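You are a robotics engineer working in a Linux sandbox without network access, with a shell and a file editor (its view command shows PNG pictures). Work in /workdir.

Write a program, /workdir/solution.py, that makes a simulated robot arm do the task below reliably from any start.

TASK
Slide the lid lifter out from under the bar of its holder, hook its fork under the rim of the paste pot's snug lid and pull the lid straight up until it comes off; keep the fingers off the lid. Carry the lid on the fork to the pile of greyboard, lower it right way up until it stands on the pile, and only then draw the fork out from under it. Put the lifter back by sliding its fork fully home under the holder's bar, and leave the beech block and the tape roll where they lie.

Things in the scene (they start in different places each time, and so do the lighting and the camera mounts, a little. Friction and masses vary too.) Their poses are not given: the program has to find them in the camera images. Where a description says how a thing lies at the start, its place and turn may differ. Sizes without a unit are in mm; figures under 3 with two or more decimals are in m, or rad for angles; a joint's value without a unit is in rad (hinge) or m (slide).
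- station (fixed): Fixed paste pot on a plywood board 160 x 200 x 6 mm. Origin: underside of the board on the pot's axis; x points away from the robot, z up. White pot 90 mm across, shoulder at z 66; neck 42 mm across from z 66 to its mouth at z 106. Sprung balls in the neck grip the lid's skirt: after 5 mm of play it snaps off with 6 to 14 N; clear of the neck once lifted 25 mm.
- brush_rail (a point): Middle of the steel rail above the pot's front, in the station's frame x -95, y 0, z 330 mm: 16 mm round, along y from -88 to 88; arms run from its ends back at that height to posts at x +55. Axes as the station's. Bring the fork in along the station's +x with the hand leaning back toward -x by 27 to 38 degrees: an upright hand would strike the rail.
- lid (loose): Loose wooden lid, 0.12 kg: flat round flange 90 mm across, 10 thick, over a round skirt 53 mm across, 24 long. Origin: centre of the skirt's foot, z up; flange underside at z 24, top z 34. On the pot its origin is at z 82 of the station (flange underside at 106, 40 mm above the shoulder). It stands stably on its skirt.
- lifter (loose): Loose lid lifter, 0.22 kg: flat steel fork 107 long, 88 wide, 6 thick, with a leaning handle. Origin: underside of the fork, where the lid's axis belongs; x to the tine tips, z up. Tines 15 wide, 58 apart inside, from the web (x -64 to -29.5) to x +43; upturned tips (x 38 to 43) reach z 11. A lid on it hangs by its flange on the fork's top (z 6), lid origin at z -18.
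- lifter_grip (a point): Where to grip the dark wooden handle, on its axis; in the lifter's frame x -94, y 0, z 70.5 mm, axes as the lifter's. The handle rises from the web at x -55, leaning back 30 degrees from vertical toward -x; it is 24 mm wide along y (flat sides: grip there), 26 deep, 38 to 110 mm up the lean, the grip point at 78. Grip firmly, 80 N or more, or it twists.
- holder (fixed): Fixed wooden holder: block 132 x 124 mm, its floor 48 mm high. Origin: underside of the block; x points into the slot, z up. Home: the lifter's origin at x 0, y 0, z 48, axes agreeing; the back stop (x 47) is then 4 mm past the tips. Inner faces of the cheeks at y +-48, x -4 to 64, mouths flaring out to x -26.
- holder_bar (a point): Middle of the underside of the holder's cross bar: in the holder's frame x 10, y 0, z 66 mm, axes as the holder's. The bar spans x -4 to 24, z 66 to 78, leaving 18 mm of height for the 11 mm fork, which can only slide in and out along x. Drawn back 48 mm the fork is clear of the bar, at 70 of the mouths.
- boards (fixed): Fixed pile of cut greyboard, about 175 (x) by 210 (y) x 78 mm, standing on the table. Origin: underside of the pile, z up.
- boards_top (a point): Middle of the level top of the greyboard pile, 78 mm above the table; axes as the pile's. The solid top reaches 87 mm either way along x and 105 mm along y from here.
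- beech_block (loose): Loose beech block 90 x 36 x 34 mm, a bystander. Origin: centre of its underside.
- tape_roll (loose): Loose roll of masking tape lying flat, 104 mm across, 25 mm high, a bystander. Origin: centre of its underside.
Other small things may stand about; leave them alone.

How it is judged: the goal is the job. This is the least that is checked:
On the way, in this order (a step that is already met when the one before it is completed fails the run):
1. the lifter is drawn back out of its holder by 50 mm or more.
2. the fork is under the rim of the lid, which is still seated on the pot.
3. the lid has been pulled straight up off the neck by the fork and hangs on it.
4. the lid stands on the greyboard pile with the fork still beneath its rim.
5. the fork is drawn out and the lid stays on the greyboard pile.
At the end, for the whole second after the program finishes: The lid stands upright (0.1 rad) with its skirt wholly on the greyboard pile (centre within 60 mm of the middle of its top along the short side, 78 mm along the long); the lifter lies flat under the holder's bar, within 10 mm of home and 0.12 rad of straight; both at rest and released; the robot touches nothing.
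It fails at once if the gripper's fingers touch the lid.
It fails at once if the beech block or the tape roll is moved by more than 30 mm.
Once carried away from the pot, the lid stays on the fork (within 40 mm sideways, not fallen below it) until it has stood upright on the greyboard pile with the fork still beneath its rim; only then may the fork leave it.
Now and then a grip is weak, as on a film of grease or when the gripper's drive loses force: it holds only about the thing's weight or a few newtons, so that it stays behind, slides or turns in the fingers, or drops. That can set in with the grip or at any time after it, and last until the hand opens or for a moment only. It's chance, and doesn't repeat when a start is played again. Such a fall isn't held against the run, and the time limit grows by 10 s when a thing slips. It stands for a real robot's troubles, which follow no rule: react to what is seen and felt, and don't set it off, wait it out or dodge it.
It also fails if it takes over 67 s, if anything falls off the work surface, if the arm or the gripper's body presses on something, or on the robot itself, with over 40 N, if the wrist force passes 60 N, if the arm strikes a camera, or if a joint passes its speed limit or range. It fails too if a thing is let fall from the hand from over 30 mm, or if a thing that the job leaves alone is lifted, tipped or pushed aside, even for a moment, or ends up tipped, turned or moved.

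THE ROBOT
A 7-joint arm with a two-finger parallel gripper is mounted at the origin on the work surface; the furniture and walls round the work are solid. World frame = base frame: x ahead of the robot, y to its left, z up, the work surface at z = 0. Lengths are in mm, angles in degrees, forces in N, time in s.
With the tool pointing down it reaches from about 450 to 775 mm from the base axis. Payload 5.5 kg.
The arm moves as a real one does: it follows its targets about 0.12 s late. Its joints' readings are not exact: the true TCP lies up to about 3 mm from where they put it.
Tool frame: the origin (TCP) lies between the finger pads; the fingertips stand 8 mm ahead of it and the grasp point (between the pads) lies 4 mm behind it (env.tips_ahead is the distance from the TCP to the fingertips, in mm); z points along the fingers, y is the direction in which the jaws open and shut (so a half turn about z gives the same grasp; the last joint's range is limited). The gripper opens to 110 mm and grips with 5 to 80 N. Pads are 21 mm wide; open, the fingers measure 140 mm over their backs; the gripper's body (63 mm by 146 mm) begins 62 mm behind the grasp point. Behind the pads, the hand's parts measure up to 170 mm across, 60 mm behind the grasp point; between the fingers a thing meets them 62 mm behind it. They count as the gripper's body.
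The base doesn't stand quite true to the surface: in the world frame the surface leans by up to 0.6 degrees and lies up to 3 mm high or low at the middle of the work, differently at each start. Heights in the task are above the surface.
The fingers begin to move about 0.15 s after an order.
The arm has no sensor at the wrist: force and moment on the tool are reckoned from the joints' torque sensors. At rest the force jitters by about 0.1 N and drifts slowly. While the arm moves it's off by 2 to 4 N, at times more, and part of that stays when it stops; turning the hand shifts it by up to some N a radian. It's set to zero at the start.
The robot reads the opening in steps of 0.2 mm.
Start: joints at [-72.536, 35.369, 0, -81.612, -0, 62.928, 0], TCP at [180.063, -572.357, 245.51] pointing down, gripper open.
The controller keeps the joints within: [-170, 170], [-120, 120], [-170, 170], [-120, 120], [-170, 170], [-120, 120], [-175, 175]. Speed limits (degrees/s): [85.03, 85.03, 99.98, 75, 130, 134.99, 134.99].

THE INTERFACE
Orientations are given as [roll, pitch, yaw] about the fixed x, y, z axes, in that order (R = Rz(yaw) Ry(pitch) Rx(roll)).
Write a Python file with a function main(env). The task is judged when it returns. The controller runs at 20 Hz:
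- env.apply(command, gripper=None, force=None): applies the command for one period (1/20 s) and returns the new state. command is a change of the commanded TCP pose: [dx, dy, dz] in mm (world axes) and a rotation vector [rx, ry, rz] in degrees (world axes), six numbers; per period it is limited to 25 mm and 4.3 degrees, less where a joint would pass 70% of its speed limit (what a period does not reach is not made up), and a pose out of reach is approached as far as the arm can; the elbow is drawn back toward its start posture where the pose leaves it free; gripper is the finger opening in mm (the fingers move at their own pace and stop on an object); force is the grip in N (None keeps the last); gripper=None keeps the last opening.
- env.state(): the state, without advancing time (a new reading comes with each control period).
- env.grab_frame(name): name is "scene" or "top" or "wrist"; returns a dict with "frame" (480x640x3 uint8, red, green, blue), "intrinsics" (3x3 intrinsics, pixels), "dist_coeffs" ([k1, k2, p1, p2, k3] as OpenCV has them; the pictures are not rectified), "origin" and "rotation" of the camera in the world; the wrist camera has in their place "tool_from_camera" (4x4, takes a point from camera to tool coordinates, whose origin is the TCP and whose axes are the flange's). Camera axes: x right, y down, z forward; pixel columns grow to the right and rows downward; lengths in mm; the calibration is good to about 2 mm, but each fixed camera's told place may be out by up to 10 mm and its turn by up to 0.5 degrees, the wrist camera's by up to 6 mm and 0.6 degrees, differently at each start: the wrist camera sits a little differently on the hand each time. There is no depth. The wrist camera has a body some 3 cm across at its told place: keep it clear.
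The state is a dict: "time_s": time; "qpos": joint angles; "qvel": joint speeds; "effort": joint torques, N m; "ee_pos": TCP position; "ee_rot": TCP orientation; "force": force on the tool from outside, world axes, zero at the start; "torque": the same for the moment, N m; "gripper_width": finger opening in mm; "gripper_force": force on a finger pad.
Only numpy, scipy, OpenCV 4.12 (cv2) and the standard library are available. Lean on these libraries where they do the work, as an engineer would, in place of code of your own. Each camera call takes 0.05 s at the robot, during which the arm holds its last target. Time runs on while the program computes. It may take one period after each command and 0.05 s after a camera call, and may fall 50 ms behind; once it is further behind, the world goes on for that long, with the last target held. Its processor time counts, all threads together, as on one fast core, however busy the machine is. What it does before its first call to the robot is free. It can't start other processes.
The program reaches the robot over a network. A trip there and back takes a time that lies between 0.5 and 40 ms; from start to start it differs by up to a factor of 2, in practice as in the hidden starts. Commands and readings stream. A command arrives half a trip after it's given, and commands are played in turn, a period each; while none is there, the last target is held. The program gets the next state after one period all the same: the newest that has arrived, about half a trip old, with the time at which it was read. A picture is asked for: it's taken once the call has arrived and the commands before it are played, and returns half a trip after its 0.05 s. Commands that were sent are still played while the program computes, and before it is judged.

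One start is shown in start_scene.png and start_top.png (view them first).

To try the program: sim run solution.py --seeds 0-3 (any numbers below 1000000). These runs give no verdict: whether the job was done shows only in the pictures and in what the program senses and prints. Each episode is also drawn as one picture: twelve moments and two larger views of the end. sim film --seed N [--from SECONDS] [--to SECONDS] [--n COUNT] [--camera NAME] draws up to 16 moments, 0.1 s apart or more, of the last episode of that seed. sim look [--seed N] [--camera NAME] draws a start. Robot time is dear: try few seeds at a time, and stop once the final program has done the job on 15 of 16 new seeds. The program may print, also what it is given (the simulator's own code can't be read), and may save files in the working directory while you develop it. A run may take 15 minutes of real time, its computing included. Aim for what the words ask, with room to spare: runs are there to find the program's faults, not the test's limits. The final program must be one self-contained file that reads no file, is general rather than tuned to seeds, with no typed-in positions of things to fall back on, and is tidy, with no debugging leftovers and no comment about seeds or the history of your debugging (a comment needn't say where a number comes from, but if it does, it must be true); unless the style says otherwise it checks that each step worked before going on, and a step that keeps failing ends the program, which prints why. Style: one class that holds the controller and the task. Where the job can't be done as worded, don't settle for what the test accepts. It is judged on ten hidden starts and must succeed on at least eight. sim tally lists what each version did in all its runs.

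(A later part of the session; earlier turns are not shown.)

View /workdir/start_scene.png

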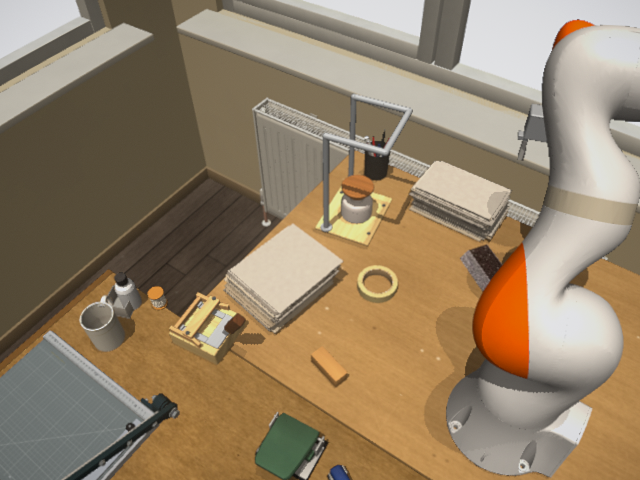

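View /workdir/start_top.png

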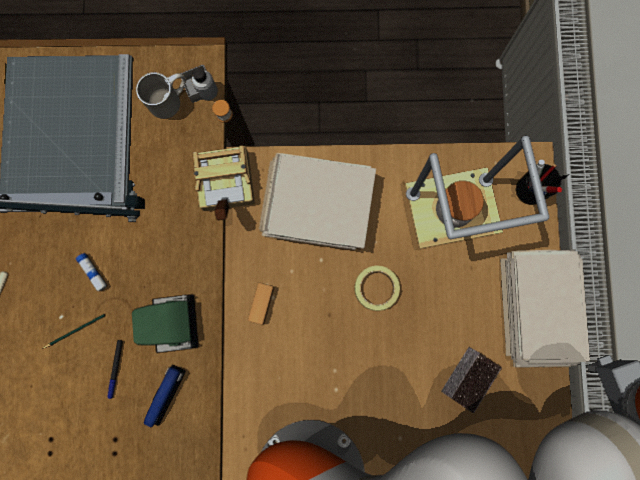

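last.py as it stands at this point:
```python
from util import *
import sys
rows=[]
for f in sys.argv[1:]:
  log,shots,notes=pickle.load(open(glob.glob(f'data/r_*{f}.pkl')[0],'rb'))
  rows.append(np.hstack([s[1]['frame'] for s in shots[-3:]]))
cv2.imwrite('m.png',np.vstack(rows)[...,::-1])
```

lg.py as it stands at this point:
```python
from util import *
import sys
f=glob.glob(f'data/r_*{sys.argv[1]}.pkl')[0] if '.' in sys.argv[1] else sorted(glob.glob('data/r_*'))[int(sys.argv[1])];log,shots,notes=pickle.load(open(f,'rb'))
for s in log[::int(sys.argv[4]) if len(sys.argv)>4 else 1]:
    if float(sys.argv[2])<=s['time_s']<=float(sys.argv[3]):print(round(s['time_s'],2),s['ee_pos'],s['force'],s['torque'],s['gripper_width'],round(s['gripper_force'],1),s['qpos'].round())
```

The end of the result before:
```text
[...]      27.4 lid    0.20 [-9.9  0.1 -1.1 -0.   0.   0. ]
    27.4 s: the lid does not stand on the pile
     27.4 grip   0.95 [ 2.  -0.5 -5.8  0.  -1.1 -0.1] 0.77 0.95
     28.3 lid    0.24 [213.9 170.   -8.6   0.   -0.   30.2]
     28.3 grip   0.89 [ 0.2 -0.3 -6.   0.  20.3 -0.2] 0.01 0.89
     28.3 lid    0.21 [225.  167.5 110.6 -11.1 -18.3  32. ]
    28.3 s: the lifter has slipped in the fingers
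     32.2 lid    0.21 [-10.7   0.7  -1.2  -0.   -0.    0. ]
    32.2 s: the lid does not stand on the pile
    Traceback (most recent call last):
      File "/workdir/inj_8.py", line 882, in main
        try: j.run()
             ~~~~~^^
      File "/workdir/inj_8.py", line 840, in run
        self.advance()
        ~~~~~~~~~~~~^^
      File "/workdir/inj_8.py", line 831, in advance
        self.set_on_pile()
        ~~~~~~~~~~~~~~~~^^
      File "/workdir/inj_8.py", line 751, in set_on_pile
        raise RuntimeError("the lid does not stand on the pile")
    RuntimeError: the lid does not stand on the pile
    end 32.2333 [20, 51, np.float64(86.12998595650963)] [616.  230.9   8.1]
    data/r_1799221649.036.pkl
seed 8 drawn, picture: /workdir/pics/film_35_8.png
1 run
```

```bash
cd /workdir; python3 last.py 17.914 30.191 43.275 49.036; python3 -c "
import cv2;i=cv2.imread('m.png');cv2.imwrite('m.png',cv2.resize(i[:,:1280],None,fx=.9,fy=.9))"; sim film --seed 8 --from 22 --to 26 --n 12 --camera wrist; python3 lg.py 43.275 22 34.3 4; python3 lg.py 17.914 15.6 16.5
```

View /workdir/m.png

```text
picture: /workdir/pics/part_0_8.png
22.29 [ 572.3  -250.52  204.34] [-0.04 -2.35 -3.7 ] [ 1.8   0.59 -0.41] 23.958 5.0 [ 20.  47. -35. -97. -43.  39. 112.]
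22.49 [ 572.47 -250.42  197.15] [-0.99 -2.83 -4.12] [ 1.78  0.55 -0.66] 23.958 5.0 [ 21.  47. -35. -97. -43.  38. 113.]
22.69 [ 572.54 -250.35  191.78] [-0.02 -1.53 -5.63] [ 2.03  0.77 -0.32] 23.958 5.0 [ 21.  48. -35. -97. -43.  38. 114.]
22.89 [ 572.58 -250.3   191.17] [-0.32 -1.97 -4.18] [ 1.87  0.66 -0.34] 23.958 5.0 [ 21.  48. -35. -97. -44.  38. 114.]
23.09 [ 571.84 -245.54  184.82] [ 0.38 -3.46 -2.22] [ 1.44  0.51 -0.44] 23.958 5.0 [ 21.  49. -35. -98. -44.  37. 115.]
23.29 [ 569.96 -232.92  172.  ] [-0.85 -4.33 -2.47] [ 1.4   0.49 -0.93] 23.958 5.0 [ 22.  50. -34. -98. -43.  37. 117.]
23.49 [ 568.14 -220.95  157.43] [-1.61 -3.43 -1.77] [ 1.31  0.37 -0.85] 23.958 5.0 [ 24.  51. -34. -98. -43.  37. 119.]
23.69 [ 566.71 -211.64  143.21] [-0.09 -3.75 -2.95] [ 1.37  0.34 -0.68] 23.958 5.0 [ 25.  53. -34. -98. -43.  37. 121.]
23.89 [ 566.33 -209.4   139.39] [ 0.33 -2.74 -3.21] [ 1.53  0.55 -0.46] 23.958 5.0 [ 25.  53. -34. -98. -43.  37. 121.]
24.09 [ 566.34 -209.31  139.18] [ 0.14 -3.22 -2.77] [ 1.5   0.53 -0.53] 23.958 5.0 [ 25.  53. -34. -98. -43.  37. 121.]
24.29 [ 566.37 -209.29  137.89] [ 0.87 -3.07 -2.63] [ 1.5   0.53 -0.42] 23.958 5.0 [ 25.  54. -34. -98. -43.  37. 121.]
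24.49 [ 566.35 -209.3   135.91] [ 0.56 -3.83 -1.95] [ 1.37  0.43 -0.59] 23.958 5.0 [ 25.  54. -34. -98. -43.  36. 121.]
24.69 [ 566.35 -209.31  133.92] [ 0.27 -3.48 -1.65] [ 1.34  0.43 -0.57] 23.958 5.0 [ 25.  54. -34. -98. -43.  36. 122.]
24.89 [ 566.35 -209.31  131.92] [ 0.2  -3.39 -1.01] [ 1.26  0.34 -0.63] 23.958 5.0 [ 25.  54. -34. -98. -43.  36. 122.]
25.09 [ 566.34 -209.31  129.91] [ 0.24 -2.47 -0.05] [ 1.14  0.22 -0.51] 23.958 5.0 [ 25.  55. -34. -98. -43.  36. 122.]
25.29 [ 566.33 -209.31  127.92] [-0.43 -1.5   0.67] [ 0.99  0.09 -0.45] 23.958 5.0 [ 25.  55. -34. -98. -43.  36. 122.]
25.49 [ 566.32 -209.32  125.91] [ 0.17 -1.74 -0.11] [ 1.13  0.24 -0.36] 23.958 5.0 [ 25.  55. -34. -98. -43.  36. 122.]
25.69 [ 566.31 -209.32  123.91] [ 0.58 -1.18 -0.78] [ 1.25  0.41 -0.24] 23.958 5.0 [ 25.  55. -34. -98. -43.  36. 122.]
25.89 [ 566.31 -209.32  121.92] [ 0.31 -1.57 -0.91] [ 1.28  0.45 -0.4 ] 23.958 5.0 [ 25.  56. -34. -98. -43.  35. 122.]
26.09 [ 566.3  -209.33  120.48] [-0.57 -2.17 -1.14] [ 1.31  0.49 -0.61] 23.958 5.0 [ 25.  56. -34. -98. -43.  35. 123.]
26.48 [ 566.29 -209.33  120.3 ] [-0.58 -2.03 -0.93] [ 1.28  0.54 -0.62] 23.958 5.0 [ 25.  56. -34. -98. -43.  35. 123.]
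26.68 [ 566.21 -209.34  120.08] [-0.09 -1.83 -0.98] [ 1.28  0.47 -0.52] 23.958 5.0 [ 25.  56. -34. -98. -43.  35. 123.]
26.88 [ 566.05 -209.36  119.76] [ 0.02 -1.83 -0.75] [ 1.23  0.39 -0.45] 23.958 5.0 [ 25.  56. -34. -98. -43.  35. 123.]
27.08 [ 566.04 -209.37  119.67] [-0.32 -1.87 -0.62] [ 1.25  0.42 -0.57] 23.958 5.0 [ 25.  56. -34. -98. -43.  35. 123.]
27.28 [ 566.35 -211.56  123.3 ] [ 0.37 -2.01 -4.16] [ 1.75  0.48 -0.35] 23.958 5.0 [ 25.  56. -34. -98. -43.  35. 122.]
27.48 [ 567.36 -217.82  136.9 ] [ 1.32 -2.8  -3.53] [ 1.83  0.63 -0.19] 23.958 5.0 [ 24.  54. -35. -98. -43.  36. 121.]
27.68 [ 567.61 -219.61  140.59] [ 0.37 -2.24 -3.89] [ 1.82  0.57 -0.28] 23.958 5.0 [ 24.  54. -35. -98. -43.  36. 120.]
27.88 [ 567.61 -219.66  140.61] [-0.08 -1.76 -3.56] [ 1.76  0.56 -0.36] 23.958 5.0 [ 24.  54. -35. -98. -43.  36. 120.]
28.08 [ 567.63 -219.68  139.39] [-0.32 -2.1  -1.55] [ 1.36  0.37 -0.49] 23.958 5.0 [ 24.  54. -35. -98. -43.  36. 120.]
28.28 [ 567.64 -219.66  137.43] [ 0.07 -1.62 -1.39] [ 1.3   0.33 -0.27] 23.958 5.0 [ 24.  54. -35. -98. -43.  36. 121.]
28.48 [ 567.62 -219.67  135.43] [ 0.81 -1.6  -2.08] [ 1.45  0.52 -0.24] 23.958 5.0 [ 24.  54. -35. -98. -43.  35. 121.]
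28.68 [ 567.62 -219.68  133.44] [ 0.32 -2.82 -2.44] [ 1.5  0.6 -0.5] 23.958 5.0 [ 24.  54. -35. -98. -43.  35. 121.]
28.88 [ 567.62 -219.66  131.43] [-0.33 -3.25 -1.43] [ 1.34  0.47 -0.67] 23.958 5.0 [ 24.  55. -35. -98. -43.  35. 121.]
29.08 [ 567.62 -219.65  129.44] [-0.54 -3.15 -1.8 ] [ 1.4   0.54 -0.69] 23.958 5.0 [ 24.  55. -35. -98. -43.  35. 121.]
29.28 [ 567.61 -219.64  127.43] [-0.78 -3.37 -1.48] [ 1.33  0.5  -0.84] 23.958 5.0 [ 24.  55. -35. -98. -43.  35. 121.]
29.48 [ 567.6  -219.64  125.44] [-0.67 -2.61 -1.24] [ 1.34  0.5  -0.7 ] 23.958 5.0 [ 24.  55. -35. -98. -43.  35. 121.]
29.68 [ 567.59 -219.63  123.44] [ 0.27 -2.28 -1.3 ] [ 1.35  0.53 -0.48] 23.958 5.0 [ 24.  56. -35. -98. -43.  35. 122.]
29.88 [ 567.58 -219.62  121.89] [-0.09 -2.08 -0.06] [ 1.13  0.32 -0.55] 23.958 5.0 [ 24.  56. -35. -98. -43.  35. 122.]
30.15 [ 567.57 -219.63  121.65] [-0.67 -1.58  0.29] [ 1.1   0.34 -0.59] 23.958 5.0 [ 24.  56. -35. -98. -43.  35. 122.]
30.35 [ 567.5  -219.63  121.64] [-0.16 -2.17  0.09] [ 1.13  0.3  -0.54] 23.958 5.0 [ 24.  56. -35. -98. -43.  34. 122.]
30.55 [ 567.3  -219.66  121.62] [ 0.14 -2.37 -0.08] [ 1.11  0.22 -0.42] 23.958 5.0 [ 24.  56. -35. -98. -43.  34. 122.]
30.75 [ 567.24 -219.66  121.6 ] [-0.04 -2.13 -0.16] [ 1.12  0.22 -0.4 ] 23.958 5.0 [ 24.  56. -35. -98. -43.  34. 122.]
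30.95 [ 567.37 -220.82  122.94] [-0.63 -2.04 -3.3 ] [ 1.59  0.31 -0.52] 23.958 5.0 [ 24.  56. -35. -98. -43.  34. 122.]
31.15 [ 568.27 -226.45  134.64] [ 0.21 -3.49 -3.36] [ 1.81  0.64 -0.45] 23.958 5.0 [ 24.  54. -35. -98. -43.  35. 120.]
31.35 [ 568.53 -228.34  138.6 ] [-0.72 -2.5  -3.43] [ 1.74  0.5  -0.54] 23.958 5.0 [ 23.  54. -35. -98. -43.  35. 120.]
31.55 [ 568.54 -228.38  138.64] [-1.   -2.48 -3.54] [ 1.74  0.53 -0.63] 23.958 5.0 [ 23.  54. -35. -98. -43.  35. 120.]
31.75 [ 568.57 -228.4   137.44] [-1.52 -2.25 -1.8 ] [ 1.4   0.46 -0.68] 23.958 5.0 [ 23.  54. -35. -98. -43.  35. 120.]
31.95 [ 568.56 -228.41  135.47] [-1.93 -2.23 -1.94] [ 1.41  0.51 -0.72] 23.958 5.0 [ 23.  54. -35. -98. -43.  35. 120.]
32.15 [ 568.57 -228.4   133.48] [-1.44 -1.83 -0.67] [ 1.23  0.33 -0.63] 23.958 5.0 [ 23.  55. -35. -98. -43.  35. 120.]
32.35 [ 568.57 -228.39  131.47] [-1.57 -1.73  0.19] [ 1.13  0.24 -0.69] 23.958 5.0 [ 23.  55. -35. -98. -43.  34. 120.]
32.55 [ 568.57 -228.37  129.48] [-0.95 -1.24  0.26] [ 1.13  0.23 -0.44] 23.958 5.0 [ 23.  55. -35. -98. -43.  34. 121.]
32.75 [ 568.56 -228.37  127.47] [-0.88 -1.3   0.47] [ 1.12  0.24 -0.54] 23.958 5.0 [ 23.  55. -35. -98. -43.  34. 121.]
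32.95 [ 568.61 -228.17  125.95] [-1.44  2.79  1.95] [ 1.32  0.47 -0.49] 23.958 5.0 [ 23.  56. -35. -98. -43.  34. 121.]
33.15 [ 568.58 -228.29  126.48] [-0.29 -1.09 -3.02] [ 1.73  0.58 -0.36] 23.958 5.0 [ 23.  56. -35. -98. -43.  34. 121.]
33.35 [ 569.44 -232.26  128.65] [-1.04  6.13  4.64] [ 1.44  0.49 -0.44] 23.958 5.0 [ 23.  55. -35. -98. -43.  34. 120.]
33.55 [ 571.3  -244.43  129.03] [-0.82  3.98  5.13] [ 1.17  0.29 -0.44] 23.958 5.0 [ 22.  56. -35. -97. -43.  33. 120.]
33.75 [ 571.77 -249.62  127.13] [-1.09 -0.98  1.75] [ 0.93  0.19 -0.54] 23.958 5.0 [ 21.  56. -36. -97. -43.  33. 120.]
33.95 [ 571.86 -249.76  126.9 ] [-1.19 -0.93  3.13] [ 0.75  0.08 -0.55] 23.716 80.0 [ 21.  56. -36. -97. -43.  33. 119.]
34.15 [ 571.81 -249.82  126.81] [-0.44 -2.45  0.39] [ 1.07  0.11 -0.48] 52.272 0.0 [ 21.  56. -36. -97. -43.  33. 119.]
15.7 [554.54 294.92 177.28] [-2.95  0.88 -3.48] [ 1.11  1.65 -0.17] 23.716 79.7 [ 73.  52. -36. -93. -36.  41. 113.]
15.75 [554.55 294.8  177.28] [-3.18  1.55 -3.51] [ 1.16  1.67 -0.16] 23.716 79.7 [ 73.  52. -36. -93. -36.  41. 113.]
15.8 [554.62 294.22 177.28] [-3.72  2.97 -3.68] [ 1.29  1.71 -0.13] 23.716 79.7 [ 73.  52. -36. -93. -36.  41. 113.]
15.85 [554.8  292.65 177.25] [-3.95  4.52 -2.97] [ 1.39  1.73 -0.09] 23.716 79.7 [ 72.  52. -36. -93. -36.  41. 113.]
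15.9 [555.21 289.54 177.24] [-3.5   5.06 -2.71] [ 1.45  1.65 -0.04] 23.716 79.7 [ 72.  52. -36. -93. -36.  41. 113.]
15.95 [555.92 284.28 177.28] [-3.15  3.44 -0.65] [ 1.    1.24 -0.07] 26.62 0.0 [ 72.  52. -36. -93. -36.  41. 113.]
16.0 [556.98 276.53 177.29] [  7.32  20.56 -15.97] [3.31 1.57 1.81] 28.798000000000002 2.5 [ 71.  52. -36. -94. -36.  42. 113.]
16.05 [558.3  266.62 177.29] [-1.8  -0.18 -1.44] [ 0.88  1.23 -0.22] 29.524 0.2 [ 71.  52. -37. -94. -35.  42. 113.]
16.1 [559.12 262.11 177.6 ] [ 0.69 -8.03  0.29] [ 0.6   1.09 -0.53] 29.766000000000002 0.0 [ 70.  52. -37. -94. -35.  42. 113.]
16.15 [558.47 267.22 177.48] [-2.33  3.08 -1.38] [ 0.97  1.19 -0.14] 30.008 0.7 [ 71.  52. -36. -94. -36.  42. 113.]
16.2 [557.74 271.38 177.31] [-3.5   2.83 -1.82] [ 1.06  1.24 -0.13] 25.168 0.1 [ 71.  52. -36. -94. -36.  42. 113.]
16.25 [557.42 273.16 177.29] [-2.27  2.21 -1.25] [ 0.96  1.14 -0.1 ] 23.473999999999997 79.7 [ 71.  52. -36. -94. -36.  42. 113.]
16.3 [557.33 273.78 177.3 ] [-2.24  1.34 -1.35] [ 0.93  1.14 -0.12] 23.473999999999997 79.7 [ 71.  52. -36. -94. -36.  42. 113.]
16.35 [557.3  273.94 177.31] [-1.96  0.6  -1.49] [ 0.86  1.14 -0.16] 23.473999999999997 79.7 [ 71.  52. -36. -94. -36.  42. 113.]
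16.4 [557.29 274.09 177.31] [-1.91  0.65 -1.05] [ 0.84  1.11 -0.15] 23.473999999999997 79.7 [ 71.  52. -36. -94. -36.  42. 114.]
```

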